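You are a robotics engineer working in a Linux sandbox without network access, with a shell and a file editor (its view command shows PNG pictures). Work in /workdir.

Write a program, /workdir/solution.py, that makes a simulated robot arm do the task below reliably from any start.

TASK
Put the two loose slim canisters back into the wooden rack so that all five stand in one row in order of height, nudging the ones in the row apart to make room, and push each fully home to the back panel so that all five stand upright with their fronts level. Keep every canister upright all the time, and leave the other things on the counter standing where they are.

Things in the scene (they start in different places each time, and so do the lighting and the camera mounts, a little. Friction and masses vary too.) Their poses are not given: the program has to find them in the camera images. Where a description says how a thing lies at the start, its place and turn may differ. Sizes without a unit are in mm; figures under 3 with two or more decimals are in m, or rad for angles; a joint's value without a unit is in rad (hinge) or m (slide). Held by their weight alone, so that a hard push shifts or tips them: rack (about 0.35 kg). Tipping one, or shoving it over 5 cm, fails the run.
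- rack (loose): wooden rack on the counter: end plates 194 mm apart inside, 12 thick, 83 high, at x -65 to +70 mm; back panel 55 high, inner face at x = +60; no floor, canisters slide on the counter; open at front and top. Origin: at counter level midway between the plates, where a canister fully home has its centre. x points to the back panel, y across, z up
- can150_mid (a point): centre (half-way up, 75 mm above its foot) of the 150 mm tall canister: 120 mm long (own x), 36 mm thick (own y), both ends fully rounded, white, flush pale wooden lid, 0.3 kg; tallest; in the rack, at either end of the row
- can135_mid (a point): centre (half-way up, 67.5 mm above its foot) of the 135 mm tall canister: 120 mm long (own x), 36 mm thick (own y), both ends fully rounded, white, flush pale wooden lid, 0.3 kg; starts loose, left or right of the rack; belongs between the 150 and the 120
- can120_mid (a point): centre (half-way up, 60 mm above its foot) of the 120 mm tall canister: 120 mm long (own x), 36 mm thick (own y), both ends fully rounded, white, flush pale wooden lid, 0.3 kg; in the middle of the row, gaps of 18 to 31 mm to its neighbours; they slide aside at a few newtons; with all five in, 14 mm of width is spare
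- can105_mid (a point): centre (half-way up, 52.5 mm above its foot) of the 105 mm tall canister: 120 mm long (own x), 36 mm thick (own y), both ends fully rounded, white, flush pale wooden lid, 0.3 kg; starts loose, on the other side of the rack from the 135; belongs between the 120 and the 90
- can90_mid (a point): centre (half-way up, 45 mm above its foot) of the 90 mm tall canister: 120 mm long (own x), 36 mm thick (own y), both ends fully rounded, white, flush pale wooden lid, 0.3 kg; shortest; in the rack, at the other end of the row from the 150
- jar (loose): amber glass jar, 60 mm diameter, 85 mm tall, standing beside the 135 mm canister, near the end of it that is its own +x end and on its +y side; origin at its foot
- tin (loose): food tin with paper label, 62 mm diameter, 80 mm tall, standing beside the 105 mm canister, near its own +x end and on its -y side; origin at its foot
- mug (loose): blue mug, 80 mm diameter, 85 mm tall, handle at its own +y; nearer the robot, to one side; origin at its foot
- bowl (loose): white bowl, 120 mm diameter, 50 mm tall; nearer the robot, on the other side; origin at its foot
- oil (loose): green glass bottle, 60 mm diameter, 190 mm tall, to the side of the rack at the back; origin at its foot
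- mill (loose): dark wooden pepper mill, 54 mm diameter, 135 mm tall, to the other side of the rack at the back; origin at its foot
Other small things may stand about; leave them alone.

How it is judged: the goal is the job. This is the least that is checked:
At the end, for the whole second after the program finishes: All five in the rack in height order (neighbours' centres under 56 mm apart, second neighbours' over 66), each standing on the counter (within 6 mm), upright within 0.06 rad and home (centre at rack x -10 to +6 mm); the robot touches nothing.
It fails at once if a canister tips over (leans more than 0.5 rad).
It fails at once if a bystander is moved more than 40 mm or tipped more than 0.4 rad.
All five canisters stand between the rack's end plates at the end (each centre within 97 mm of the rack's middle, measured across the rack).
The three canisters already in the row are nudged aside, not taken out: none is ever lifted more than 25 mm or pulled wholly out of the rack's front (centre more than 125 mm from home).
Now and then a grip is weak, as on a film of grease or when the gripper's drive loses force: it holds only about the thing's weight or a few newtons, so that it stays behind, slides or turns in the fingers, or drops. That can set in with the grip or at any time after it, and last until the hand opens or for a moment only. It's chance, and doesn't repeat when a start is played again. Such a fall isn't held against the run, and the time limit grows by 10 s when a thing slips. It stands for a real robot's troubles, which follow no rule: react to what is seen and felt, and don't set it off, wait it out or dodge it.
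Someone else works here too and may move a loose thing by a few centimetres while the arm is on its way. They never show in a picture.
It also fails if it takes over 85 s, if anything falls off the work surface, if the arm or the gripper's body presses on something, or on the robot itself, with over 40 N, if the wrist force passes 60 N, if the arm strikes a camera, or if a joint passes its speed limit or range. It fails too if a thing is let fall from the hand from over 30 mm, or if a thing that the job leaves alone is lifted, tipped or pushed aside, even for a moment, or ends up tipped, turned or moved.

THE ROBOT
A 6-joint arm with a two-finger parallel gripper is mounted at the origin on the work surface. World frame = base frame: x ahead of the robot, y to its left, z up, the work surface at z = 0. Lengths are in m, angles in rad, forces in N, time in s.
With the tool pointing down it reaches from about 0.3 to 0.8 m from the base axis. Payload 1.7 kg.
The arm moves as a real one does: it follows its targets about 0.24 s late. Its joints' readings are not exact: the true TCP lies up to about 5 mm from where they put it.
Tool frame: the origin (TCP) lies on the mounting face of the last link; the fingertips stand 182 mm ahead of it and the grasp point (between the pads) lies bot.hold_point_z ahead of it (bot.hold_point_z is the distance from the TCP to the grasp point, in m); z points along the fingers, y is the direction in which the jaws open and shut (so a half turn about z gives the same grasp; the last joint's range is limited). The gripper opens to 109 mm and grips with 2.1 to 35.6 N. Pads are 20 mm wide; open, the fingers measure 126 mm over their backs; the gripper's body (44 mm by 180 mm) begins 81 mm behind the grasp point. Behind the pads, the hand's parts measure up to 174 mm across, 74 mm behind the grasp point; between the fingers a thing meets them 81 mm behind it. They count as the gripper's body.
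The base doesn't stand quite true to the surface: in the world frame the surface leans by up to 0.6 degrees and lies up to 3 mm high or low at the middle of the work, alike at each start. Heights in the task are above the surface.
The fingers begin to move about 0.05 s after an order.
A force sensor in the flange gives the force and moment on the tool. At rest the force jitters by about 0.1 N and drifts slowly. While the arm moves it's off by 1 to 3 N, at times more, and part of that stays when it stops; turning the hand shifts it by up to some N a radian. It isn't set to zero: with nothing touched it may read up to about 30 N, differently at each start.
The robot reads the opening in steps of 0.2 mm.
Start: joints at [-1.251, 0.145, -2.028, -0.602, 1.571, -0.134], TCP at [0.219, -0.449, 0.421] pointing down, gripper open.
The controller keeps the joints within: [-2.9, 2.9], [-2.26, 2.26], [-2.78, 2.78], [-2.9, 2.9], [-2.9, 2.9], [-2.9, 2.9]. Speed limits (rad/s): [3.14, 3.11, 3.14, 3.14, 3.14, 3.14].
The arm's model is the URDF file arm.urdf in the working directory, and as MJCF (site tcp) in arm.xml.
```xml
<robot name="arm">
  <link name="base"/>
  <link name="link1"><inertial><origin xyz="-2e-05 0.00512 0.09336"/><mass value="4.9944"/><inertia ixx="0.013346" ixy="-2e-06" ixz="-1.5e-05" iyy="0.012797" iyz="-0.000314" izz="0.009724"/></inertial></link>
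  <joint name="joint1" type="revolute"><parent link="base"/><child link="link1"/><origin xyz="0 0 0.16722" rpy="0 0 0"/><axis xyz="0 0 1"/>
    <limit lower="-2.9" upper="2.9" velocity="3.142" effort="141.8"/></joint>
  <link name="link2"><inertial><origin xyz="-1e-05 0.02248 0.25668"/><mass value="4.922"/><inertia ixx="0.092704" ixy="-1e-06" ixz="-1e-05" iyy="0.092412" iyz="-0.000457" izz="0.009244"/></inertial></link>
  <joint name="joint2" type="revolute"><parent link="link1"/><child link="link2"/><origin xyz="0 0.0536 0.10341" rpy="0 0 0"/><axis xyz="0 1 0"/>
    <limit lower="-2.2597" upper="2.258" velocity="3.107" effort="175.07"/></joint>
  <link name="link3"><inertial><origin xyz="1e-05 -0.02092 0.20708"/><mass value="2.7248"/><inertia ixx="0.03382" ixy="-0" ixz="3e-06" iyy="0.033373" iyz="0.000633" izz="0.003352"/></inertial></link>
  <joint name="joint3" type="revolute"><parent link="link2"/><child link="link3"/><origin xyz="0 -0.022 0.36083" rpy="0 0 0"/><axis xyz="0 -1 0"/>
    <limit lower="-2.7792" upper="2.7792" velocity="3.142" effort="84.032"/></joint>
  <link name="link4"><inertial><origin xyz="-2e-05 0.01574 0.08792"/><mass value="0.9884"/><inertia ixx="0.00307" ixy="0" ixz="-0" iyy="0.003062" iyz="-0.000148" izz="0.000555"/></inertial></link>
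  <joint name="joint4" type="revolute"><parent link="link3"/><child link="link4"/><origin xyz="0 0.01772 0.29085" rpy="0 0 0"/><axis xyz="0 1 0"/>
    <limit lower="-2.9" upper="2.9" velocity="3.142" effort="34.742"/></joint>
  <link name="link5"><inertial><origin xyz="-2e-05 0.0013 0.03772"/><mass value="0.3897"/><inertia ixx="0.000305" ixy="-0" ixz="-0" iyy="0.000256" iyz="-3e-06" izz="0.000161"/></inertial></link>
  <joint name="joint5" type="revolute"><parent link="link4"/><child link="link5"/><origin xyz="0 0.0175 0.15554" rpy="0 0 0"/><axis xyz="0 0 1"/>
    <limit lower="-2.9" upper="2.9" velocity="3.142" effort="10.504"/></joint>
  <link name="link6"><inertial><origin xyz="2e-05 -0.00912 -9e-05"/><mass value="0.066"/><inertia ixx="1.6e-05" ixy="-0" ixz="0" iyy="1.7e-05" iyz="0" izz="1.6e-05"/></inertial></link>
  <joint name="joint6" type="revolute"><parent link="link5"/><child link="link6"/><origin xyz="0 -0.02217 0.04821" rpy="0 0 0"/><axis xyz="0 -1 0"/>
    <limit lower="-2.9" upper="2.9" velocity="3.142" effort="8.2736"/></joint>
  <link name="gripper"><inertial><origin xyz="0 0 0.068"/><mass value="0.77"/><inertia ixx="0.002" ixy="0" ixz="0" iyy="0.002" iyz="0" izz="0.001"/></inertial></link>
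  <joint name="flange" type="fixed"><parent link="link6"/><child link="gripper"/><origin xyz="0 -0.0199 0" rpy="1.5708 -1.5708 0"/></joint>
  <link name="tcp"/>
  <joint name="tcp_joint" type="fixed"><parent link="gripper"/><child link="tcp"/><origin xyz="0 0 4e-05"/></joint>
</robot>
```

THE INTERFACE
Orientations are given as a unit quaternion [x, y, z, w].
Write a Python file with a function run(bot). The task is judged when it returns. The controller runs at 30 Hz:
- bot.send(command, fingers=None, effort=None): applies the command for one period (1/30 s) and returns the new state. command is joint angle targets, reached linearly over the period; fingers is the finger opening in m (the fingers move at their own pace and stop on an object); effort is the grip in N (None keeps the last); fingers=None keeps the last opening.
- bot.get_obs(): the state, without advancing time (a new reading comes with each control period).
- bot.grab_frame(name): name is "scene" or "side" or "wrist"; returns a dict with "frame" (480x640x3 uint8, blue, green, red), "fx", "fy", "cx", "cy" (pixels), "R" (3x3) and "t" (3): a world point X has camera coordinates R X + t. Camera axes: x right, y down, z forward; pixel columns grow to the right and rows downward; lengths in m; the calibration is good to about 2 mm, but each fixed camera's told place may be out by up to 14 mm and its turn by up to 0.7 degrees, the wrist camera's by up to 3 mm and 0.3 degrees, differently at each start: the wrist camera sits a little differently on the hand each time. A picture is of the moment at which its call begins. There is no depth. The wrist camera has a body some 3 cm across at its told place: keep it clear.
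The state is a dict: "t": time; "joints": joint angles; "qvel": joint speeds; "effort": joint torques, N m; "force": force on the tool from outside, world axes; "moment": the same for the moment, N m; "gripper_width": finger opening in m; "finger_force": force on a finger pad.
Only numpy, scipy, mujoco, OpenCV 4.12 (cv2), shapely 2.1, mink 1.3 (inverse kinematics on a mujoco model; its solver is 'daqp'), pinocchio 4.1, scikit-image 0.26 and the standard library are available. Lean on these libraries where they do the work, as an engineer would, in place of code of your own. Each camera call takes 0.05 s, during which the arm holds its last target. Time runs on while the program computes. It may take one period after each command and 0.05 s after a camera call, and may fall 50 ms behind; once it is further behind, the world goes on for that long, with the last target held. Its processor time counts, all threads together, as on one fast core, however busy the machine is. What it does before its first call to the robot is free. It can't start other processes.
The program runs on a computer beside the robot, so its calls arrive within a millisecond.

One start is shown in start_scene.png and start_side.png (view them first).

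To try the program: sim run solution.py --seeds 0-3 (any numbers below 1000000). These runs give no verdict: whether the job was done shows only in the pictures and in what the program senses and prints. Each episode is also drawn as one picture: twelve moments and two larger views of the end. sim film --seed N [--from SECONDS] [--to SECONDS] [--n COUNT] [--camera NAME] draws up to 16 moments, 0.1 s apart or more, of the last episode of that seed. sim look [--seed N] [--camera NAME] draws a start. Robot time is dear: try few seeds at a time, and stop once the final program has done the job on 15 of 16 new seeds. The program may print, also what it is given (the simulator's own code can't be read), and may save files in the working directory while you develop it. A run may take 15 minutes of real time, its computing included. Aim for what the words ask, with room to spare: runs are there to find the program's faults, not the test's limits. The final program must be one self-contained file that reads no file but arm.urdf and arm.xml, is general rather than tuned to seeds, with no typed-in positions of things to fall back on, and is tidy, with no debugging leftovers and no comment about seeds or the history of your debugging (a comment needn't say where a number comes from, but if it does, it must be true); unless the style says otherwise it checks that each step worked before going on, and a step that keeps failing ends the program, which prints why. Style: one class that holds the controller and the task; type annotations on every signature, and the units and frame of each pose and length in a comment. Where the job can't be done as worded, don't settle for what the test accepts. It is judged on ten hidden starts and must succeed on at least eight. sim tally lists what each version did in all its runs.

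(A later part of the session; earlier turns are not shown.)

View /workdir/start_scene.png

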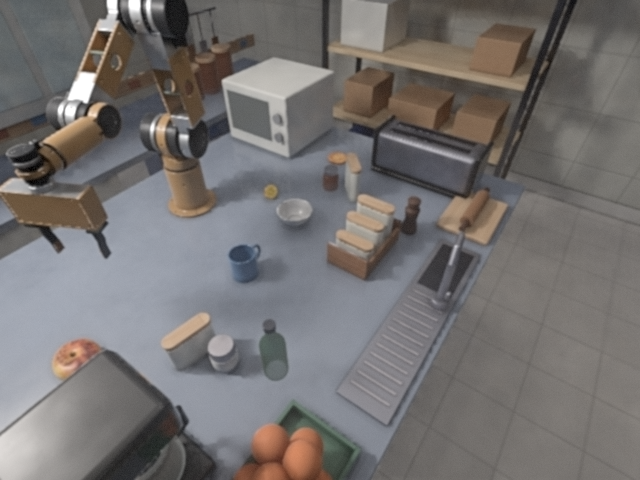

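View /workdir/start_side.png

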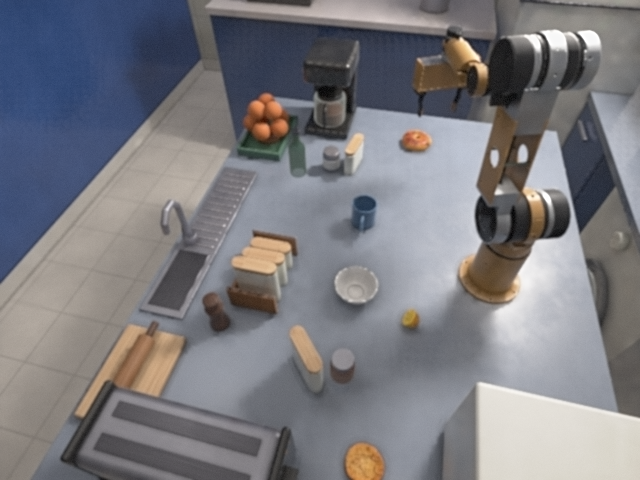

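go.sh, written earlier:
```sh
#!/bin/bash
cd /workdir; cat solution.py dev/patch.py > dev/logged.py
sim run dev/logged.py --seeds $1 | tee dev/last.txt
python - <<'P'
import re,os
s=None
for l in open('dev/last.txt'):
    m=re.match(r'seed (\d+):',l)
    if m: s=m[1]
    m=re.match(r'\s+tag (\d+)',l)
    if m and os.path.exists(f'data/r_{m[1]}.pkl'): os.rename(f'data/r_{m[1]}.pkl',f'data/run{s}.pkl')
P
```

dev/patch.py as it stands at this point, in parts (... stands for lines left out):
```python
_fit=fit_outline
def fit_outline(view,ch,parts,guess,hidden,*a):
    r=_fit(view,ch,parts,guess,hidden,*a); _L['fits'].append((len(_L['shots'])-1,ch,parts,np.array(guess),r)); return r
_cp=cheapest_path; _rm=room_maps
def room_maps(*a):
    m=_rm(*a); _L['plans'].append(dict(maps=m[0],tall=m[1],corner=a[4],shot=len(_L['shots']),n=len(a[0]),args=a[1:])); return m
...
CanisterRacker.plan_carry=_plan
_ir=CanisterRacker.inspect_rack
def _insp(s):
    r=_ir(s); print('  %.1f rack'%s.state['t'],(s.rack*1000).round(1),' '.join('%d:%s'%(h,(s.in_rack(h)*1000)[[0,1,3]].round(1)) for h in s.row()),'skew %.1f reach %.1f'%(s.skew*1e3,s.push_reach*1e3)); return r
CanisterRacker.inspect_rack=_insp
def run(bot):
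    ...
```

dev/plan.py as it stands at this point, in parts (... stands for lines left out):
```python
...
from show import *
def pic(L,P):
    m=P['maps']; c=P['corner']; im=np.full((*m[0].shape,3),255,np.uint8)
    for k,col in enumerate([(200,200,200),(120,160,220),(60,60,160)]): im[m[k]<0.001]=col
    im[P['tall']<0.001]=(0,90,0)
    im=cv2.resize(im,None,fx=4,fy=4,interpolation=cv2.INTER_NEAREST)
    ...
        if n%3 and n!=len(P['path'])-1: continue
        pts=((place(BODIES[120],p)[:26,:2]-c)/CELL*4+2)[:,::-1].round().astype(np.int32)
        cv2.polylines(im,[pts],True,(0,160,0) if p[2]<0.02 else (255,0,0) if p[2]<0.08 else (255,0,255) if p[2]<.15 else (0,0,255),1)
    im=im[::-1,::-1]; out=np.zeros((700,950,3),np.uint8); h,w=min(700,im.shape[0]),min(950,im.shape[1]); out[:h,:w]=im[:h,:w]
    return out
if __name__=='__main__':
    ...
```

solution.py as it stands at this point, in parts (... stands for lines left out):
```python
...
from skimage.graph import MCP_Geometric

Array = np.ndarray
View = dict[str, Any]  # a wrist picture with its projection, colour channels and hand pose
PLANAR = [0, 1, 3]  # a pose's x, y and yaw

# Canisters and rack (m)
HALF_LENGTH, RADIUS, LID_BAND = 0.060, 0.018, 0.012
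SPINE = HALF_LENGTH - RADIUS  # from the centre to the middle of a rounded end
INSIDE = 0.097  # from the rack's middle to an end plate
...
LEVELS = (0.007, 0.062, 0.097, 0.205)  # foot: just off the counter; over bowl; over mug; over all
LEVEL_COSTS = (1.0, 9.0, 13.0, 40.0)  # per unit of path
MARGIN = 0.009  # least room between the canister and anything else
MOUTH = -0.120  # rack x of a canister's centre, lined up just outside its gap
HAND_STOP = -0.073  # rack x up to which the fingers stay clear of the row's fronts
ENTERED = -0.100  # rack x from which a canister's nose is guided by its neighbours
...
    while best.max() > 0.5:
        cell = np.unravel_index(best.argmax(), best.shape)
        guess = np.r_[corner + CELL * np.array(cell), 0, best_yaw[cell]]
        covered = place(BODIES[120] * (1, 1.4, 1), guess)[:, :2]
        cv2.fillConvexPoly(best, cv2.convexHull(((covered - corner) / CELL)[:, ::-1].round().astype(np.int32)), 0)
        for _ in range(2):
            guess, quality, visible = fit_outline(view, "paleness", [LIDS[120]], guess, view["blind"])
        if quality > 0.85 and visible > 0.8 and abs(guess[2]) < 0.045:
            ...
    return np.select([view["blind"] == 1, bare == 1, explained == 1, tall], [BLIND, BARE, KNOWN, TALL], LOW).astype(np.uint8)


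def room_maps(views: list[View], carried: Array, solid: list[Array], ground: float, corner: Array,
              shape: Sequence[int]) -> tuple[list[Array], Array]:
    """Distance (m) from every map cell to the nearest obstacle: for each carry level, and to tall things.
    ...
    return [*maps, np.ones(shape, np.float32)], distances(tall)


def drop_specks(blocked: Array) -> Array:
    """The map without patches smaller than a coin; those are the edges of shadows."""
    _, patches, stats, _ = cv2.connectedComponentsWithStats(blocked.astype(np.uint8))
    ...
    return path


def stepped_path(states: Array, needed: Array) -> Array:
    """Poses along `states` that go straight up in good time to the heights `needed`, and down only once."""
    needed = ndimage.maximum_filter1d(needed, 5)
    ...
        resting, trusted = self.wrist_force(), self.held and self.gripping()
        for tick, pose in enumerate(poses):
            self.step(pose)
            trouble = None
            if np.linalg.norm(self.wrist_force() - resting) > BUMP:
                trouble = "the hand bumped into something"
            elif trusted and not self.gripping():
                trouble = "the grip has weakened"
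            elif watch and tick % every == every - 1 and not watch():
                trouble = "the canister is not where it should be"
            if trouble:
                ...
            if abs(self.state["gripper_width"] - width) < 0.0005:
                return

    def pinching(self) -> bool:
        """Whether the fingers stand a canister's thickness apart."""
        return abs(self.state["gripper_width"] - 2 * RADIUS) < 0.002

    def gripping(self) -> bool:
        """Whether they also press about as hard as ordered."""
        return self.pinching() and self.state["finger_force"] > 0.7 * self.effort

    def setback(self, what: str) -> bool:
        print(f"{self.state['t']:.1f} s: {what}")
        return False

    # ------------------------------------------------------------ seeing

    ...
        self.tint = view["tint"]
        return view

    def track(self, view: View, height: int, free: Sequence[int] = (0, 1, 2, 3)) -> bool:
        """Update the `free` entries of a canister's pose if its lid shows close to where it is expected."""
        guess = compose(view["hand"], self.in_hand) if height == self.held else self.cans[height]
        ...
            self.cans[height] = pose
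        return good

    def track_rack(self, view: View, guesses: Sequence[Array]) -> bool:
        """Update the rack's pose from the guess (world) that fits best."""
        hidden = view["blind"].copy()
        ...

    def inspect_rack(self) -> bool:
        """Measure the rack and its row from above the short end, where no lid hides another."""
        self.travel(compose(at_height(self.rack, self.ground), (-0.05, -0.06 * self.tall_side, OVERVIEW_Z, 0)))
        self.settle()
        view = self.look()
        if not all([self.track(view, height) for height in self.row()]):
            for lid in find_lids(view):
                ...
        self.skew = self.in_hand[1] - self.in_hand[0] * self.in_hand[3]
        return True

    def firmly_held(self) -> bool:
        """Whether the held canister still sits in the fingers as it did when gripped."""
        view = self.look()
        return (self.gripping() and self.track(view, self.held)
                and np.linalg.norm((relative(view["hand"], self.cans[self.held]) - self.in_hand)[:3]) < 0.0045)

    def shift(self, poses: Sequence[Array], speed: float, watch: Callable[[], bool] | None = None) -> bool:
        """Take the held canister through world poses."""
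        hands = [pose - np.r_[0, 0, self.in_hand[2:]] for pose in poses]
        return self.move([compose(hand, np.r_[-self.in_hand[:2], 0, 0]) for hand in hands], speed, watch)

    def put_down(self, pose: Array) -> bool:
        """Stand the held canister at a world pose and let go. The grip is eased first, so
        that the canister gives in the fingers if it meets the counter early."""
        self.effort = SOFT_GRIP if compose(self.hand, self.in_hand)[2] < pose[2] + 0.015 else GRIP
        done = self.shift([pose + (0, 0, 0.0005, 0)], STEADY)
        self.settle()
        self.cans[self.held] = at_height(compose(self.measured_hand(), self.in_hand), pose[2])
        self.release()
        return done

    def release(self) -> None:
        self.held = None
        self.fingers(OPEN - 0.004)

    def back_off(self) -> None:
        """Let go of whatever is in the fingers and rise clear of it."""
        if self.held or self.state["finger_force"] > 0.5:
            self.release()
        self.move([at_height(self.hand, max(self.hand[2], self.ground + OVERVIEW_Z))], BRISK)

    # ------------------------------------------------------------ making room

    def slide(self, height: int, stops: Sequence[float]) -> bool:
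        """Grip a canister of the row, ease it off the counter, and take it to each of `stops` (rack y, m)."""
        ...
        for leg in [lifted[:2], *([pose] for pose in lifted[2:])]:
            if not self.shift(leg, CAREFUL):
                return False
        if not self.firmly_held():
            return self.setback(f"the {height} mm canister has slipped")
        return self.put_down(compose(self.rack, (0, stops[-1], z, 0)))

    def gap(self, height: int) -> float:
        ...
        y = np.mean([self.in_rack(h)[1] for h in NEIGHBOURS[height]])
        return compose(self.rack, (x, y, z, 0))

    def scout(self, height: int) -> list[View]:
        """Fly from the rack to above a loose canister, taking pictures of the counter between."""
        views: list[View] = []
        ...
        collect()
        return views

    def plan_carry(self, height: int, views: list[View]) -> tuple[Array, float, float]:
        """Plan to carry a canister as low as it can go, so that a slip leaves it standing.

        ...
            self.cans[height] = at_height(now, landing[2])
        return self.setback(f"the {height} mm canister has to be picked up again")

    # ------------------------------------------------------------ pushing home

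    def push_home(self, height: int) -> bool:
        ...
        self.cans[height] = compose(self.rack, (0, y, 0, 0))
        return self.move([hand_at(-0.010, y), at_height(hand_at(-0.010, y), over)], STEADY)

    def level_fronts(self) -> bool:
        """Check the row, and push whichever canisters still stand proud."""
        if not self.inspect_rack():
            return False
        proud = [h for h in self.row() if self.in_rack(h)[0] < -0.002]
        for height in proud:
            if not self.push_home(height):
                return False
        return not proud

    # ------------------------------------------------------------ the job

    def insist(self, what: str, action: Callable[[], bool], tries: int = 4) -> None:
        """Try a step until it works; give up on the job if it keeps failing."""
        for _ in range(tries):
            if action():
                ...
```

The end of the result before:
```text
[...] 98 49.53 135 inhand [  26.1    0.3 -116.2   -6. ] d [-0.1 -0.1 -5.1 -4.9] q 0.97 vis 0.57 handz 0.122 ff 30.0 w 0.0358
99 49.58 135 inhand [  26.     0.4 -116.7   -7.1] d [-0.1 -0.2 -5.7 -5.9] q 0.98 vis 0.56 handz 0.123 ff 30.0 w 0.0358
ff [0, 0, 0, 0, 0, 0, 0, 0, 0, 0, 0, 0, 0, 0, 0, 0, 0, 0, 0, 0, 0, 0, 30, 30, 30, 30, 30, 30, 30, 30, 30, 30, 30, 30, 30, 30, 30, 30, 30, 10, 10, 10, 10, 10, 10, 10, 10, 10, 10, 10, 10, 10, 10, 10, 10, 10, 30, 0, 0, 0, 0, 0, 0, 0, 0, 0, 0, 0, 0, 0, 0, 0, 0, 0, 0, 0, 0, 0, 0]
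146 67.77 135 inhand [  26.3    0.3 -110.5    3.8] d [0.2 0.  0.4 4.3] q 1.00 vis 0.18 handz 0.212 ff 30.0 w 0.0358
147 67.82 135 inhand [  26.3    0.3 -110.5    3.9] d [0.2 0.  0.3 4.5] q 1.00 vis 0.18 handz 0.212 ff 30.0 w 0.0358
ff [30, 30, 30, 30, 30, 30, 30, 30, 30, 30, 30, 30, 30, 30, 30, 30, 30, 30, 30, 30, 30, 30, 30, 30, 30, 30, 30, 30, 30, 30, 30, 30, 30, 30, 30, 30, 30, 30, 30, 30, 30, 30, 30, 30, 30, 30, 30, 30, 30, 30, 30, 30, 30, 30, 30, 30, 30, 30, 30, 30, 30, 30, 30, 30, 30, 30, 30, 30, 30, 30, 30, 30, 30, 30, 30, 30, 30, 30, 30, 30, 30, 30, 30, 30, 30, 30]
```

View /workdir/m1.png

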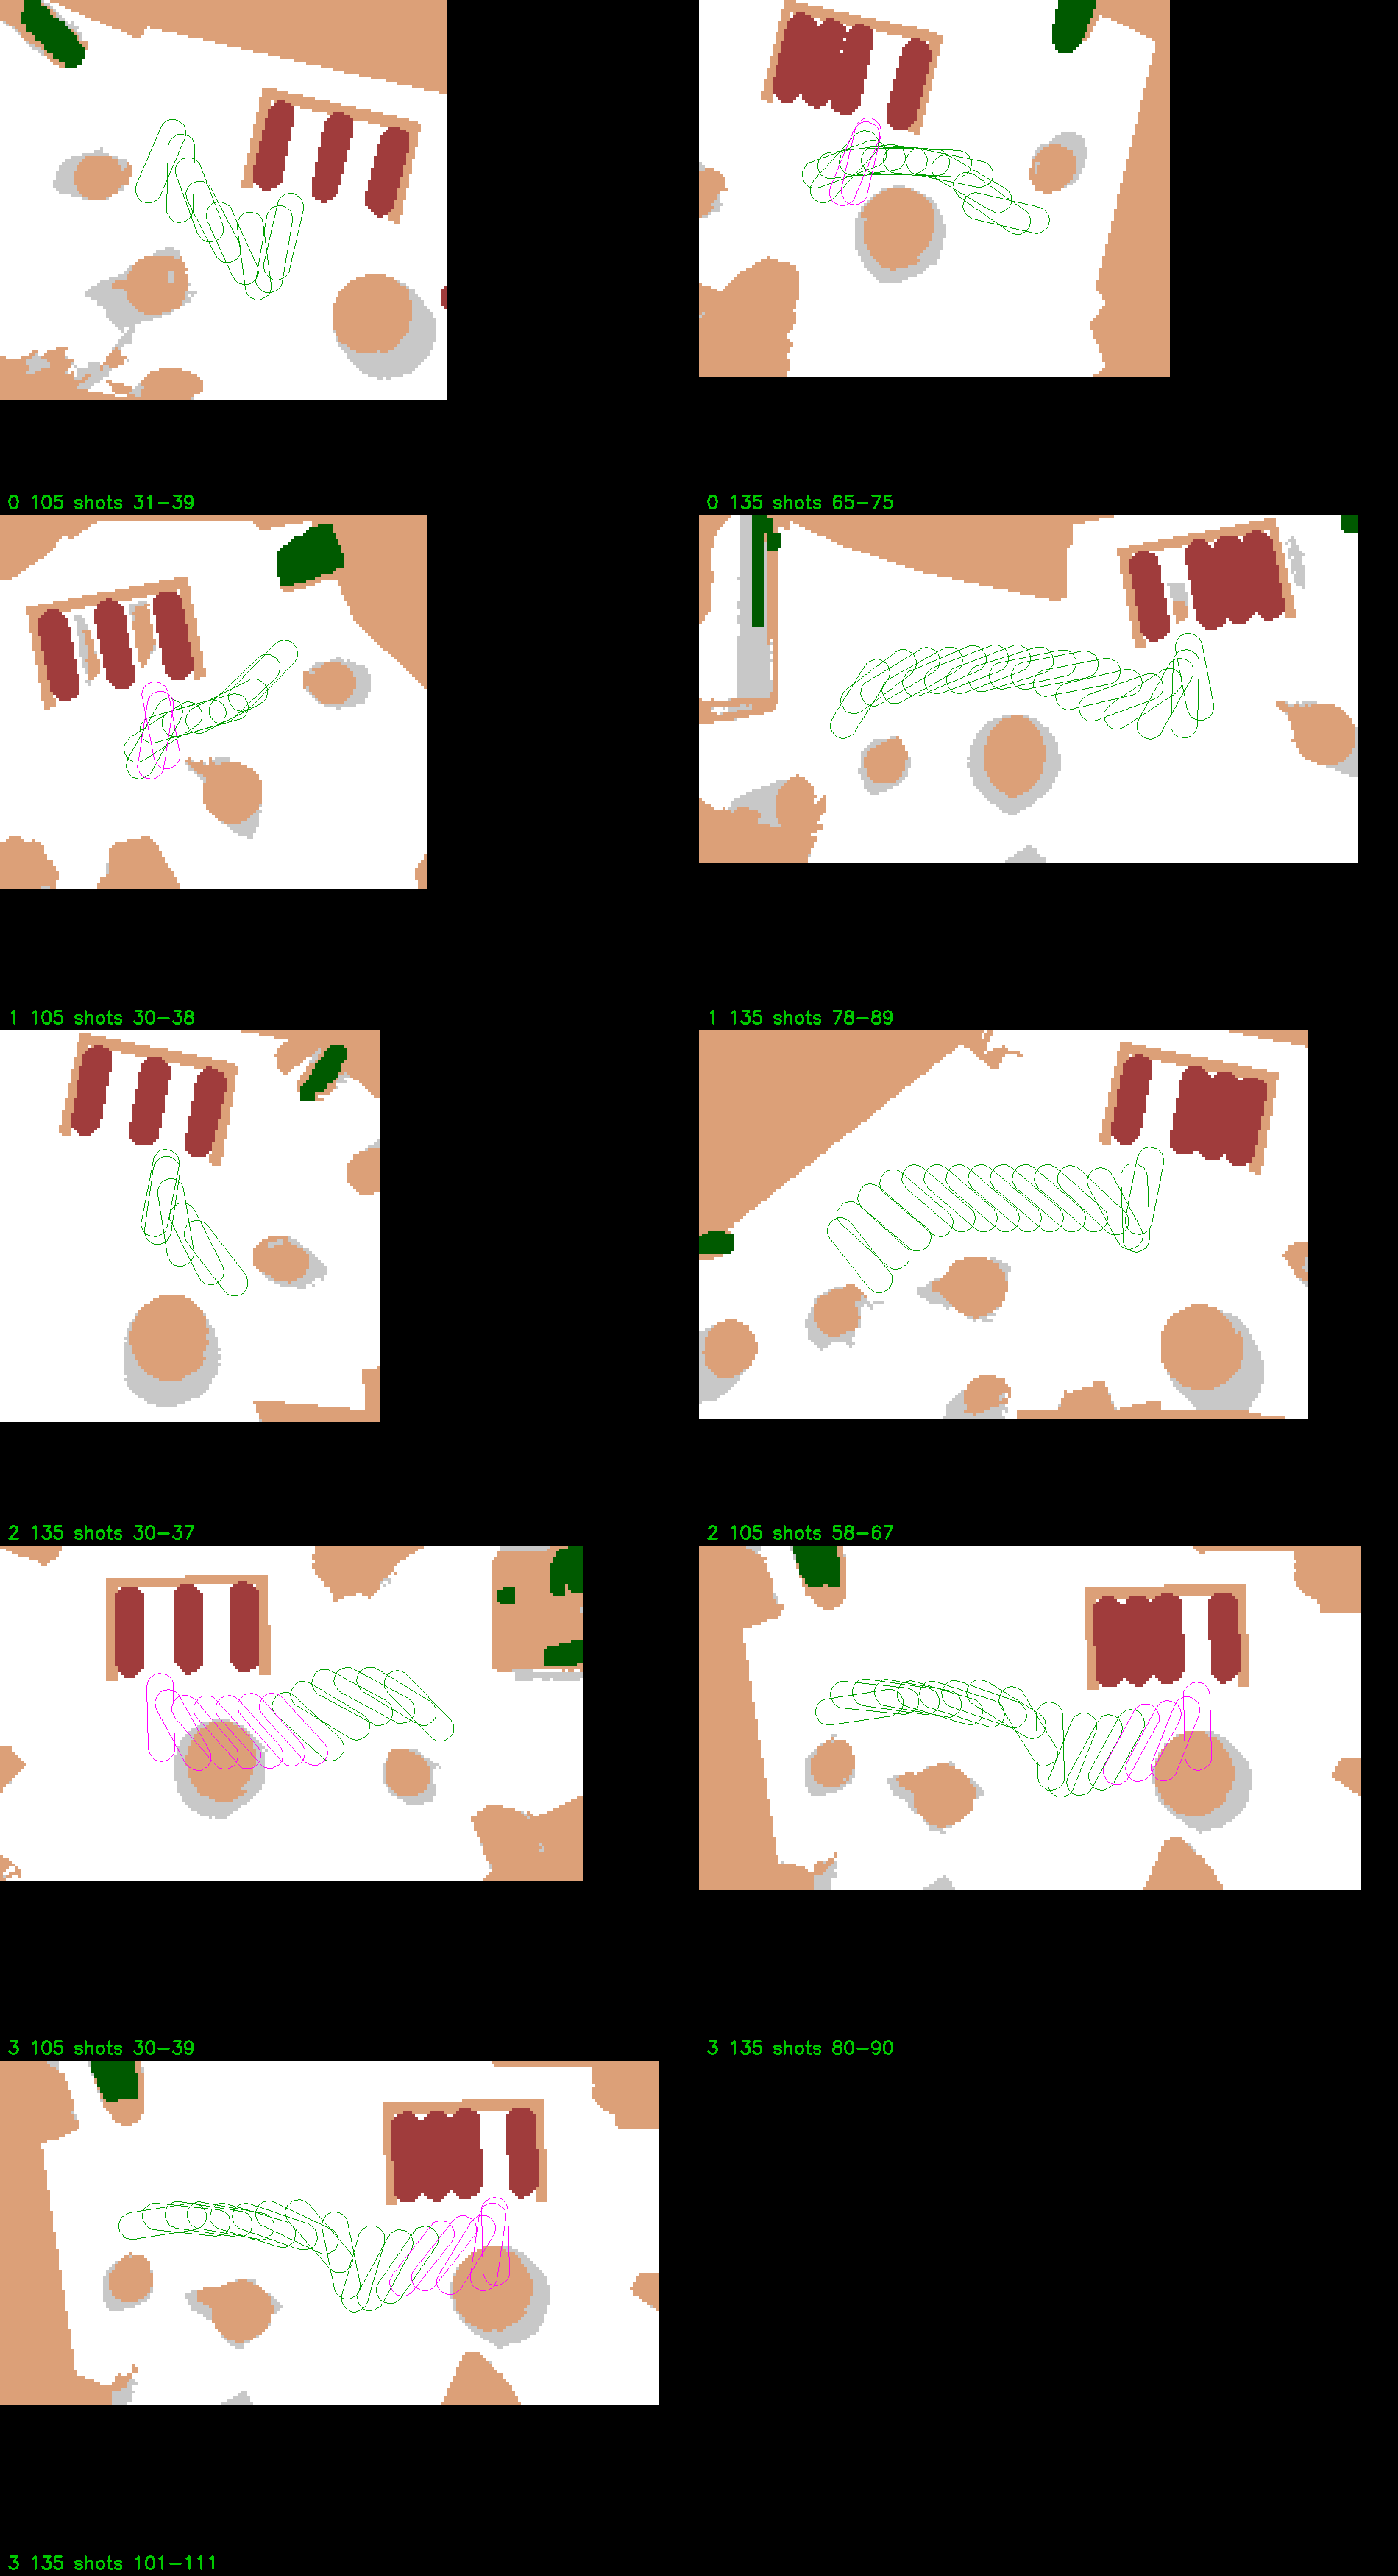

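```bash
cd /workdir; cat > dev/ed.py <<'E'
s=open('solution.py').read()
def rep(a,b):
    global s
    assert s.count(a)==1,(s.count(a),a)
    s=s.replace(a,b)
def between(a,b,new):
    global s
    i=s.index(a); j=s.index(b,i); s=s[:i]+new+s[j:]
def save(): open('solution.py','w').write(s)
E
python - <<'E'
exec(open('dev/ed.py').read())
# --- map: foreign things only; known solids are added by the planner
between("def room_maps(","def drop_specks",'''def obstacle_maps(views: list[View], known: list[Array], ground: float, corner: Array,
                  shape: Sequence[int]) -> tuple[list[Array], Array]:
    """Map cells in which something other than the `known` things (world points) may stand:
    one map of those in the way at each of the LEVELS, and one of the tall ones.

    A point in space is empty if some view shows bare counter through it."""
    slices = np.array([0.008, 0.028, 0.048, 0.078, 0.110])  # m; through small things, bowl rim, tin, mill
    labels = [classify(view, known) for view in views]
    seen = np.array([[rectify(view, label, ground + z, corner, shape) for z in slices]
                     for view, label in zip(views, labels)])
    shows = {kind: (seen == kind).any(axis=0) for kind in (BARE, KNOWN, LOW, TALL)}
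    taken = ~shows[BARE] & (shows[LOW] | shows[TALL] | ~shows[KNOWN])
    tall = (shows[TALL] & ~shows[BARE] & ~shows[LOW])[2:].any(axis=0)
    tall = cv2.morphologyEx(tall.astype(np.uint8), cv2.MORPH_OPEN, np.ones((4, 4))) > 0
    maps = [tall | drop_specks(taken[:-1][slices[:-1] > level - 0.005].any(axis=0)) for level in LEVELS[:-1]]
    return [*maps, np.zeros_like(tall)], tall


def footprints(things: list[Array], corner: Array, shape: Sequence[int]) -> Array:
    """Map cells under convex things (world points)."""
    cells = np.zeros(shape, np.uint8)
    for points in things:
        cv2.fillConvexPoly(cells, cv2.convexHull(((points[:, 1::-1] - corner[::-1]) / CELL).round().astype(np.int32)), 1)
    return cells > 0


''')
rep('''        covered = place(BODIES[120] * (1, 1.4, 1), guess)[:, :2]
        cv2.fillConvexPoly(best, cv2.convexHull(((covered - corner) / CELL)[:, ::-1].round().astype(np.int32)), 0)
''','''        best[footprints([place(BODIES[120] * (1, 1.4, 1), guess)], corner, best.shape)] = 0
''')
rep("def stepped_path(",'''def entry_path(home: Array, slant: float, stop: float) -> Array:
    """World poses that lead a canister into the gap at world pose `home`, until its centre is at
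    x = `stop` (m). The nose keeps to the gap's middle; the tail swings in from a `slant` (rad)."""
    noses = np.linspace(MOUTH + SPINE, stop + SPINE, 10)
    yaws = np.interp(noses, (-0.066, -0.032), (slant, 0))
    return np.array([compose(compose(home, (nose, 0, 0, yaw)), (-SPINE, 0, 0, 0)) for nose, yaw in zip(noses, yaws)])


def stepped_path(''')
rep("View = dict[str, Any]  # a wrist picture with its projection, colour channels and hand pose\n",
"View = dict[str, Any]  # a wrist picture with its projection, colour channels and hand pose\nChart = dict[str, Any]  # maps of the room (m) on a patch of the counter\nPlan = dict[str, Any]  # how to grip a canister and carry it into its gap\n")
# --- move: a loss of weight prompts a look
rep('''            trouble = None
            if np.linalg.norm(self.wrist_force() - resting) > BUMP:''','''            trouble, push = None, self.wrist_force() - resting
            lighter = self.held and push[2] > 2.0 and tick % 2  # N; worth an early look
            if np.linalg.norm(push) > BUMP:''')
rep("elif watch and tick % every == every - 1 and not watch():","elif watch and (lighter or tick % every == every - 1) and not watch():")
between("    def pinching(","    def setback(",'''    def gripping(self) -> bool:
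        """Whether the fingers stand a canister's thickness apart and press about as hard as ordered."""
        return abs(self.state["gripper_width"] - 2 * RADIUS) < 0.002 and self.state["finger_force"] > 0.7 * self.effort

    def empty_handed(self) -> bool:
        return self.state["gripper_width"] < RADIUS

''')
between("    def track(self","    def track_rack(",'''    def fit_lid(self, view: View, height: int, free: Sequence[int] = (0, 1, 2, 3)) -> tuple[Array, float, float]:
        """`fit_outline` for a canister's lid, from where it is expected, leaving out where lids overlap."""
        guess = compose(view["hand"], self.in_hand) if height == self.held else self.cans[height]
        hidden = view["blind"].copy()
        for other in set(self.cans) - {height}:
            paint(hidden, view, place(LIDS[other], self.cans[other]), 2)
        return fit_outline(view, "paleness", [LIDS[height]], guess, hidden, free)

    def track(self, view: View, height: int, free: Sequence[int] = (0, 1, 2, 3)) -> bool:
        """Update the `free` entries of a canister's pose if its lid shows close to where it is expected."""
        pose, quality, visible = self.fit_lid(view, height, free)
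        its_height = height == self.held or abs(pose[2] - self.cans[height][2]) < 0.009
        good = quality > 0.7 and visible > 0.1 and its_height
        if good:
            self.cans[height] = pose
        return good

''')
rep('''        self.travel(compose(at_height(self.rack, self.ground), (-0.05, -0.06 * self.tall_side, OVERVIEW_Z, 0)))
        self.settle()
''','''        lookout = compose(at_height(self.rack, self.ground), (-0.05, -0.06 * self.tall_side, OVERVIEW_Z, 0))
        if np.abs(lookout - self.hand).max() > 0.01:
            self.travel(lookout)
            self.settle()
''')
between("    def firmly_held(","    def shift(",'''    def firmly_held(self) -> bool:
        """Whether the held canister still sits in the fingers as it did, as far as can be seen and felt."""
        view = self.look()
        pose, quality, visible = self.fit_lid(view, self.held)
        slip = np.linalg.norm((relative(view["hand"], pose) - self.in_hand)[:3])
        self.cans[self.held] = compose(view["hand"], self.in_hand)
        return self.gripping() and (visible < 0.15 or (quality > 0.6 and slip < 0.004))

    def gauge_grip(self) -> None:
        """Measure afresh how the held canister sits in the fingers."""
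        view = self.look()
        if self.track(view, self.held):
            self.in_hand = relative(view["hand"], self.cans[self.held])

''')
between("    def put_down(","    # ------------------------------------------------------------ making room",'''    def put_down(self, pose: Array) -> bool:
        """Stand the held canister at a world pose just below it, and let go. The grip is eased
        first, so that the canister gives in the fingers if it meets the counter early."""
        self.effort = SOFT_GRIP
        done = self.shift([pose + (0, 0, 0.0005, 0)], CAREFUL)
        self.settle()
        self.cans[self.held] = at_height(compose(self.measured_hand(), self.in_hand), pose[2])
        self.release()
        return done

    def release(self) -> None:
        """Open the fingers if there is something between them."""
        self.held = None
        if self.opening == 0 and not self.empty_handed():
            self.fingers(OPEN - 0.004)

    def back_off(self) -> None:
        """Let go, and rise clear of the canisters."""
        self.release()
        self.move([at_height(self.hand, max(self.hand[2], self.ground + OVERVIEW_Z))], BRISK)

''')
rep('''        if not self.firmly_held():
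            return self.setback(f"the {height} mm canister has slipped")
        return self.put_down(''','''        self.gauge_grip()
        return self.put_down(''')
between("    def slot(","    def scout(",'''    def home(self, height: int) -> Array:
        """World pose in the middle of a loose canister's gap, against the back panel."""
        return compose(self.rack, (0, np.mean([self.in_rack(h)[1] for h in NEIGHBOURS[height]]), 0, 0))

    def entered(self, height: int) -> bool:
        """Whether a canister stands far enough into its gap to be pushed home."""
        x, y, _, yaw = relative(self.home(height), self.cans[height])
        return x > ENTERED and abs(y) < 0.006 and abs(yaw) < 0.1

''')
between("    def plan_carry(","    # ------------------------------------------------------------ pushing home",'''    def chart(self, height: int, views: list[View]) -> Chart:
        """Map the counter between a loose canister and the rack."""
        ends = np.array([self.cans[height][:2], compose(self.rack, (MOUTH, 0, 0, 0))[:2]])
        corner = ends.min(axis=0) - 0.25
        shape = np.ceil((np.ptp(ends, axis=0) + 0.5) / CELL).astype(int)
        solid = [place(part, self.rack) for part in RACK_PARTS]
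        solid += [place(BODIES[h], pose) for h, pose in self.cans.items() if h != height]
        maps, tall = obstacle_maps(views, [*solid, place(BODIES[height], self.cans[height])], self.ground, corner, shape)
        outside = ~footprints([place(np.concatenate(RACK_PARTS), self.rack)], corner, shape)
        others = [distances(blocked & outside) for blocked in maps]
        solids = [distances(footprints([s for s in solid if s[:, 2].max() > self.ground + level - MARGIN], corner, shape))
                  for level in LEVELS]
        return {"corner": corner,  # world x, y of cell [0, 0]
                "levels": [np.minimum(a, b + CELL) for a, b in zip(others, solids)],  # known things need less room
                "bystanders": others[0], "tall": distances(tall & outside)}

    def plan_carry(self, height: int, chart: Chart) -> Plan:
        """Plan to carry a canister as low as it can go, so that a slip leaves it standing."""
        corner, start, home = chart["corner"], self.cans[height][PLANAR], self.home(height)
        spine = np.c_[np.linspace(-SPINE, SPINE, 5), np.zeros(5)]

        def hand_room(states: Array, behind: float, level: float) -> Array:
            """Room (m) between the gripper's body and tall things."""
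            if level + height / 1000 - DEPTH + BODY_Z > TALL_Z:
                return np.ones(states.shape[:-1])
            across = np.c_[np.full(5, -behind), np.linspace(-0.07, 0.07, 5)]
            return room_at(chart["tall"], corner, states, across) - 0.025

        def rooms(states: Array) -> Array:
            """Room (m) round the canister and the hand, at each level."""
            return np.array([np.minimum(room_at(room, corner, states, spine) - RADIUS, hand_room(states, TAIL_GRIP / 2, level))
                             for room, level in zip(chart["levels"], LEVELS)])

        def margins(states: Array) -> Array:
            """Room (m) needed. Where the canister stands it does fit, whatever the map says."""
            away = np.linalg.norm((states - start) * (1, 1, SPINE), axis=-1)
            return np.minimum(MARGIN, room_at(chart["levels"][0], corner, start, spine) - RADIUS - 0.003 + 0.3 * away)

        def cost(states: Array) -> Array:
            least = margins(states) + 0.002
            return np.min([base + (np.maximum(0.035 - room, 0) / 0.01) ** 2 + 1e3 * (room < least)
                           for base, room in zip(LEVEL_COSTS, rooms(states))], axis=0)

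        def entry_room(slant: float) -> Array:
            """Room (m) to bystanders along the way in."""
            return room_at(chart["bystanders"], corner, entry_path(home, slant, HAND_STOP)[:, PLANAR], spine) - RADIUS

        slant = max(SLANTS, key=lambda angle: min(entry_room(angle).min(), 2 * MARGIN))
        over_something = entry_room(slant).min() < MARGIN
        slant = 0.0 if over_something else slant
        states = cheapest_path(start, entry_path(home, slant, HAND_STOP)[0, PLANAR], cost)
        path = stepped_path(states, np.take(LEVELS, np.argmax(rooms(states) >= margins(states), axis=0)))
        cramped = hand_room(start, TAIL_GRIP, 0) < 0.005
        balanced = path[:, 2].max() > LEVELS[0]  # gripped in the middle it cannot swing in a weak grip
        if cramped:
            balanced = hand_room(start, 0, 0) > hand_room(start, TAIL_GRIP, 0)
        return {"path": path,  # world poses, but with z above the counter
                "slant": slant,
                "behind": 0.0 if balanced and entry_room(slant)[-1] > MARGIN else TAIL_GRIP,
                "depth": SHALLOW if cramped else DEPTH}

    def fetch(self, height: int) -> bool:
        """Bring a loose canister into the front of its gap and stand it there."""
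        if not self.inspect_rack():
            return False
        views = self.scout(height)
        if not self.find_again(views[-1], height):
            return self.setback(f"the {height} mm canister is not to be seen")
        chart = self.chart(height, views)
        for _ in range(3):
            if self.entered(height):
                break
            plan = self.plan_carry(height, chart)
            if not self.grip(height, plan["behind"], plan["depth"]):
                return False
            if self.carry(plan["path"]):
                if not self.run_in(plan["slant"]):
                    return False
            elif not self.find_again(self.look(), height):
                return False
        if self.entered(height):
            self.loose.discard(height)
        return height not in self.loose

    def carry(self, path: Array) -> bool:
        """Take the held canister along its path, watching how it sits in the fingers."""
        start = self.cans[self.held]
        path[0, PLANAR] = start[PLANAR]
        counter = np.column_stack([path[:, :2], np.linspace(start[2], self.ground, len(path)), path[:, 3]])
        landings = np.r_[counter[:1], counter[path[:, 2] <= LEVELS[0]]]
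        path[:, 2] += counter[:, 2]
        if (self.shift([start + (0, 0, LEVELS[0], 0)], CAREFUL) and self.firmly_held()
                and self.shift(path, CARRY, self.firmly_held)):
            return True
        return self.rescue(landings)

    def run_in(self, slant: float) -> bool:
        """From the mouth of its gap, take the held canister in as far as the fingers can go."""
        height, mouth = self.held, compose(self.hand, self.in_hand)
        view = self.look()
        row_seen = all([self.track(view, h, (0, 1)) for h in NEIGHBOURS[height]])
        entry = entry_path(self.home(height), slant, HAND_STOP + self.in_hand[0])
        if not row_seen:
            self.setback("the row has been moved")
            return self.rescue(entry[-1:])
        way_in = [*(at_height(pose, mouth[2]) for pose in entry), entry[-1] + (0, 0, LEVELS[0], 0)]
        if not self.shift(way_in, STEADY, self.firmly_held):
            return self.rescue(entry[-1:])
        return self.put_down(entry[-1])

    def rescue(self, landings: Array) -> bool:
        """Stand a slipping canister down: where it is if it is low, or else on the nearest of
        `landings` (free world poses on the counter). Then lift the hand off it."""
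        height = self.held
        self.gauge_grip()
        now = compose(self.hand, self.in_hand)
        landing = min(landings, key=lambda pose: np.linalg.norm(pose[:2] - now[:2]))
        self.cans[height] = at_height(now, landing[2])
        if not self.empty_handed():
            if now[2] > landing[2] + 2 * LEVELS[0]:
                self.shift([at_height(landing, now[2]), landing + (0, 0, LEVELS[0], 0)], CARRY)
                self.gauge_grip()
            self.put_down(at_height(compose(self.hand, self.in_hand), landing[2]))
        self.back_off()
        return self.setback(f"the {height} mm canister had to be put down")

''')
between("    def level_fronts(","    # ------------------------------------------------------------ the job",'''    def level_fronts(self) -> bool:
        """Push whichever canisters still stand proud, then check the whole row."""
        for height in self.row():
            slack = 0.002 if self.state["t"] < LATE else 0.006
            if self.in_rack(height)[0] < -slack and not self.push_home(height):
                break
        if not self.inspect_rack():
            return False
        xs, ys = np.transpose([self.in_rack(h)[:2] for h in self.row()])
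        if not np.all(np.diff(ys) * self.tall_side < 0):
            raise RuntimeError("the row is out of order")
        return xs.min() > -(0.0035 if self.state["t"] < LATE else 0.006) or self.setback("the fronts are not level")

''')
rep("MOUTH = -0.120","SLANTS = (0.0, 0.2, -0.2, 0.4, -0.4)  # rad, at which a canister may enter its gap\nMOUTH = -0.118")
rep("\n# Canisters and rack (m)","LATE = 76.0  # s, after which there is no time for small corrections\n\n# Canisters and rack (m)")
save()
p=open('dev/patch.py').read()
i=p.index("_cp=cheapest_path"); j=p.index("_ir=Can")
p=p[:i]+'''_ch=CanisterRacker.chart
def _chart(s,h,v):
    c=_ch(s,h,v); c['shot']=len(_L['shots']); c['n']=len(v); return c
CanisterRacker.chart=_chart
_pc=CanisterRacker.plan_carry
def _plan(s,h,c):
    t=_tm.process_time(); r=_pc(s,h,c); P=r['path']
    _L['plans'].append(dict(chart=c,maps=c['levels'],tall=c['tall'],corner=c['corner'],shot=c['shot'],n=c['n'],path=P.copy(),cans=dict(s.cans),rack=s.rack,h=h,ground=s.ground,slant=r['slant'],home=s.home(h)))
    print('  %.1f plan %.2fs'%(s.state['t'],_tm.process_time()-t),h,'n',len(P),'levels',sorted(set(P[:,2].round(3).tolist())),'raised',int((P[:,2]>0.02).sum()),r['slant'],r['behind'],r['depth']); return r
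CanisterRacker.plan_carry=_plan
_fa=CanisterRacker.find_again
def _find(s,v,h):
    a=s.cans[h]; r=_fa(s,v,h); d=(s.cans[h]-a)*1000
    if np.abs(d[:2]).max()>6: print('  MOVED',h,d.round(0))
    return r
CanisterRacker.find_again=_find
'''+p[j:]
p=p.replace("' '.join('%d:%s'%(h,(s.in_rack(h)*1000)[[0,1,3]].round(1)) for h in s.row())","' '.join('%d:(%.1f %.1f %.0f)'%(h,*(s.in_rack(h)*1000)[[0,1,3]]) for h in s.row())")
open('dev/patch.py','w').write(p)
p=open('dev/plan.py').read()
p=p.replace("for k,col in enumerate([(200,200,200),(120,160,220),(60,60,160)]): im[m[k]<0.001]=col","for k,col in enumerate([(200,200,200),(120,160,220),(60,60,160)]): im[m[k]<0.0021]=col")
p=p.replace("    im=im[::-1,::-1]","    for p in entry_path(P['home'],P['slant'],-0.047)[::3]: cv2.polylines(im,[((place(BODIES[120],p)[:26,:2]-c)/CELL*4+2)[:,::-1].round().astype(np.int32)],True,(0,0,0),1)\n    im=im[::-1,::-1]").replace("np.zeros((700,950,3),np.uint8); h,w=min(700,im.shape[0]),min(950,","np.zeros((600,1000,3),np.uint8); h,w=min(600,im.shape[0]),min(1000,").replace("(10,690)","(10,590)")
open('dev/plan.py','w').write(p)
E
dev/go.sh 3-7; python dev/plan.py 3 4 5 6 7
```

View /workdir/m1.png

```text
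seed 3: ran (72.93 s, 0.51 s of it while the program computed)
  peaks (forces smoothed over 0.04 s; joint_speed as a share of its limit): {'wrist_N': 8.04, 'joint_speed': 0.38}
  printed:
    tag 29403
    3.3 s: done: find the canisters
      5.5 rack [ 573.6 -119.5    5.5   27.4] 150:(-1.8 -59.9 3) 120:(-1.0 -3.1 -0) 90:(-2.9 59.2 0) skew 0.0 reach 70.0
      17.6 rack [ 573.7 -121.1    5.8   25.2] 150:(0.6 -77.4 4) 120:(0.2 -0.2 3) 90:(-2.2 78.1 -1) skew 0.4 reach 70.0
    17.6 s: done: make room in the row
      17.7 rack [ 573.7 -121.1    5.8   25.2] 150:(0.6 -77.4 5) 120:(0.2 -0.3 3) 90:(-2.2 78.1 -1) skew 0.4 reach 70.0
      20.6 plan 0.10s 105 n 45 levels [0.007, 0.062, 0.097] raised 20 -0.4 0.0 0.023
    25.7 s: the canister is not where it should be
    27.9 s: the 105 mm canister had to be put down
      27.9 plan 0.14s 105 n 38 levels [0.007, 0.062, 0.097] raised 20 -0.4 0.0 0.023
    39.5 s: done: fetch the 105 mm canister
    44.9 s: done: push the 105 mm canister home
      45.8 rack [ 573.7 -121.     5.4   24.6] 150:(0.6 -77.6 5) 120:(0.1 0.1 3) 105:(-0.7 37.7 -11) 90:(-2.3 78.5 -2) skew -0.0 reach 69.8
      49.0 plan 0.21s 135 n 49 levels [0.007, 0.097] raised 11 0.0 0.026 0.023
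    61.5 s: done: fetch the 135 mm canister
    66.4 s: done: push the 135 mm canister home
      71.5 rack [ 573.8 -120.9    5.1   24.3] 150:(0.5 -77.9 4) 135:(-0.6 -39.1 -15) 120:(0.0 0.4 2) 105:(-0.9 38.1 -13) 90:(-0.4 78.6 -8) skew 0.3 reach 69.4
    71.5 s: done: level the fronts
    end 71.5
seed 4: ran (65.53 s, 0.53 s of it while the program computed)
  peaks (forces smoothed over 0.04 s; joint_speed as a share of its limit): {'wrist_N': 7.14, 'joint_speed': 0.37}
  printed:
    tag 73863
    3.3 s: done: find the canisters
      5.5 rack [ 627.9   70.8   -0.9 -189.4] 150:(-1.6 61.2 -1) 120:(-1.1 2.0 2) 90:(-2.4 -57.4 0) skew 0.0 reach 70.0
      17.8 rack [ 628.    74.8    0.3 -197.4] 150:(-1.5 80.3 7) 120:(0.4 1.1 -1) 90:(0.2 -78.0 -0) skew 0.1 reach 70.0
    17.8 s: done: make room in the row
      17.9 rack [ 628.    74.8    0.2 -197.4] 150:(-1.6 80.4 6) 120:(0.3 1.2 -1) 90:(0.2 -78.0 0) skew 0.1 reach 70.0
      20.9 plan 0.10s 135 n 42 levels [0.007] raised 0 0.0 0.026 0.023
    26.5 s: the 135 mm canister had to be put down
      26.5 plan 0.09s 135 n 42 levels [0.007] raised 0 0.0 0.026 0.023
    36.7 s: done: fetch the 135 mm canister
    41.7 s: done: push the 135 mm canister home
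      43.1 rack [ 628.1   74.7   -0.4 -198. ] 150:(-1.7 80.8 7) 135:(-0.1 42.1 7) 120:(0.2 1.3 -2) 90:(-0.0 -77.8 2) skew 0.4 reach 69.5
      46.7 plan 0.28s 105 n 62 levels [0.007] raised 0 0.0 0.026 0.023
    58.2 s: done: fetch the 105 mm canister
    63.1 s: done: push the 105 mm canister home
      64.1 rack [ 628.1   74.8    0.3 -198. ] 150:(-1.7 80.7 7) 135:(-0.0 41.9 8) 120:(0.3 1.0 -3) 105:(0.8 -36.5 9) 90:(0.0 -78.1 4) skew 0.4 reach 69.9
    64.1 s: done: level the fronts
    end 64.1
seed 5: ran (69.28 s, 0.47 s of it while the program computed)
  peaks (forces smoothed over 0.04 s; joint_speed as a share of its limit): {'wrist_N': 5.23, 'joint_speed': 0.37}
  printed:
    tag 13653
    3.3 s: done: find the canisters
      5.3 rack [ 605.    75.9    1.8 -104.7] 150:(-2.3 -57.8 -0) 120:(-3.7 1.8 -5) 90:(-3.1 58.8 -1) skew 0.0 reach 70.0
      17.0 rack [ 605.5   74.7    2.3 -107.6] 150:(-0.5 -78.3 -0) 120:(0.4 -0.7 -9) 90:(-4.1 78.2 -10) skew -0.6 reach 70.0
    17.0 s: done: make room in the row
      17.1 rack [ 605.5   74.7    2.3 -107.7] 150:(-0.6 -78.3 1) 120:(0.4 -0.7 -9) 90:(-4.1 78.2 -10) skew -0.6 reach 70.0
      20.1 plan 0.10s 105 n 54 levels [0.007] raised 0 0.2 0.026 0.023
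    26.0 s: the 105 mm canister had to be put down
      26.0 plan 0.14s 105 n 54 levels [0.007] raised 0 0.2 0.026 0.023
    37.7 s: done: fetch the 105 mm canister
    42.6 s: done: push the 105 mm canister home
      43.8 rack [ 605.8   75.8    1.8 -115.1] 150:(-0.2 -79.5 7) 120:(0.3 -1.9 -3) 105:(-0.4 37.2 11) 90:(-3.9 78.0 -20) skew -0.5 reach 71.8
      46.7 plan 0.12s 135 n 47 levels [0.007] raised 0 0.0 0.026 0.023
    57.4 s: done: fetch the 135 mm canister
    62.7 s: done: push the 135 mm canister home
      67.8 rack [ 605.9   75.8    1.6 -115.4] 150:(-0.4 -79.9 6) 135:(-1.4 -40.9 4) 120:(0.2 -1.5 3) 105:(-0.6 37.0 13) 90:(-0.4 77.5 -2) skew -0.3 reach 72.0
    67.8 s: done: level the fronts
    end 67.8
seed 6: ran (83.11 s, 0.54 s of it while the program computed)
  peaks (forces smoothed over 0.04 s; joint_speed as a share of its limit): {'wrist_N': 10.72, 'joint_speed': 0.37}
  printed:
    tag 31764
    3.3 s: done: find the canisters
      5.5 rack [606.8 -38.6   2.6 -63.5] 150:(-3.9 -58.4 3) 120:(-3.8 -5.4 -2) 90:(-1.1 59.9 0) skew 0.0 reach 70.0
      18.4 rack [605.9 -40.3   6.7 -57.3] 150:(0.6 -76.4 -68) 120:(0.2 -0.0 -2) 90:(2.6 78.8 -3) skew -0.5 reach 70.0
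    18.4 s: done: make room in the row
      18.4 rack [605.9 -40.3   6.9 -57.3] 150:(0.6 -76.3 -67) 120:(0.3 -0.0 -2) 90:(2.7 78.8 -3) skew -0.5 reach 70.0
      21.6 plan 0.11s 135 n 25 levels [0.007] raised 0 0.0 0.026 0.023
    30.8 s: done: fetch the 135 mm canister
    36.1 s: done: push the 135 mm canister home
      37.5 rack [605.7 -40.2   6.4 -59. ] 150:(0.9 -76.7 -61) 135:(-1.5 -36.8 -5) 120:(0.7 -1.0 2) 90:(2.7 78.7 -0) skew -0.8 reach 70.1
      40.9 plan 0.22s 105 n 40 levels [0.007] raised 0 0.0 0.026 0.023
    48.5 s: the row has been moved
    50.8 s: the 105 mm canister had to be put down
      52.7 rack [605.8 -40.3   7.1 -59.7] 150:(0.8 -76.6 -61) 135:(-1.7 -36.3 -6) 120:(0.6 -0.7 1) 90:(2.9 78.6 1) skew -0.4 reach 70.1
      54.6 plan 0.04s 105 n 2 levels [0.007] raised 0 0.0 0.026 0.023
    58.8 s: the row has been moved
    60.9 s: the 105 mm canister had to be put down
      62.8 rack [606.  -40.3   6.9 -58.3] 150:(0.6 -76.7 -62) 135:(-1.8 -36.4 -7) 120:(0.5 -0.7 -2) 90:(2.6 78.7 -0) skew -0.6 reach 70.1
      64.7 plan 0.04s 105 n 2 levels [0.007] raised 0 0.0 0.026 0.023
    68.9 s: the row has been moved
    71.0 s: the 105 mm canister had to be put down
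      72.9 rack [605.8 -40.2   6.8 -58.2] 150:(0.7 -76.7 -62) 135:(-1.7 -36.3 -8) 120:(0.6 -0.7 -3) 90:(2.8 78.7 -1) skew -0.6 reach 70.1
      74.8 plan 0.04s 105 n 2 levels [0.007] raised 0 0.0 0.026 0.023
    79.0 s: the row has been moved
    81.1 s: the 105 mm canister had to be put down
    Stopped: could not fetch the 105 mm canister in 4 tries
    end 81.6
seed 7: ran (66.18 s, 0.54 s of it while the program computed)
  peaks (forces smoothed over 0.04 s; joint_speed as a share of its limit): {'wrist_N': 5.57, 'joint_speed': 0.37}
  printed:
    tag 17423
    3.3 s: done: find the canisters
      5.5 rack [ 648.7   -6.8    4.4 -124.8] 150:(-1.8 63.1 -3) 120:(-0.6 0.6 -3) 90:(-2.4 -59.8 -4) skew 0.0 reach 70.0
      17.8 rack [ 648.9   -6.9    4.2 -128.7] 150:(0.4 79.2 -4) 120:(0.5 1.5 -5) 90:(-2.9 -78.2 -8) skew 0.8 reach 70.0
    17.8 s: done: make room in the row
      17.8 rack [ 648.9   -6.9    4.1 -128.6] 150:(0.4 79.3 -4) 120:(0.5 1.5 -5) 90:(-2.9 -78.2 -9) skew 0.8 reach 70.0
      20.8 plan 0.14s 105 n 26 levels [0.007] raised 0 0.0 0.026 0.023
    29.8 s: done: fetch the 105 mm canister
    34.7 s: done: push the 105 mm canister home
      35.7 rack [ 649.    -7.     3.7 -128. ] 150:(0.3 79.4 -4) 120:(0.4 1.6 -5) 105:(-0.1 -37.9 -4) 90:(-3.1 -78.4 -6) skew 1.3 reach 68.7
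      38.7 plan 0.10s 135 n 42 levels [0.007] raised 0 0.0 0.026 0.023
    43.3 s: the canister is not where it should be
    45.4 s: the 135 mm canister had to be put down
      MOVED 135 [-2.  6. -1.  3.]
      45.4 plan 0.13s 135 n 37 levels [0.007] raised 0 0.0 0.026 0.023
    54.2 s: done: fetch the 135 mm canister
    59.5 s: done: push the 135 mm canister home
      64.6 rack [ 649.1   -7.     3.5 -128.1] 150:(0.2 79.7 -3) 135:(0.2 41.7 3) 120:(0.2 1.4 -4) 105:(-0.3 -37.9 -4) 90:(0.2 -78.4 -6) skew 1.2 reach 68.3
    64.6 s: done: level the fronts
    end 64.6
seed 3 drawn, picture: /workdir/pics/film_26_3.png
seed 4 drawn, picture: /workdir/pics/film_26_4.png
seed 5 drawn, picture: /workdir/pics/film_26_5.png
seed 6 drawn, picture: /workdir/pics/film_26_6.png
seed 7 drawn, picture: /workdir/pics/film_26_7.png
5 run
```

```text
read_image /workdir/m1.png failed: ret.returncode=1, ret.stderr=b'convert: the picture is 2000x5400 pixels; each side may be at most 4096\n'
```

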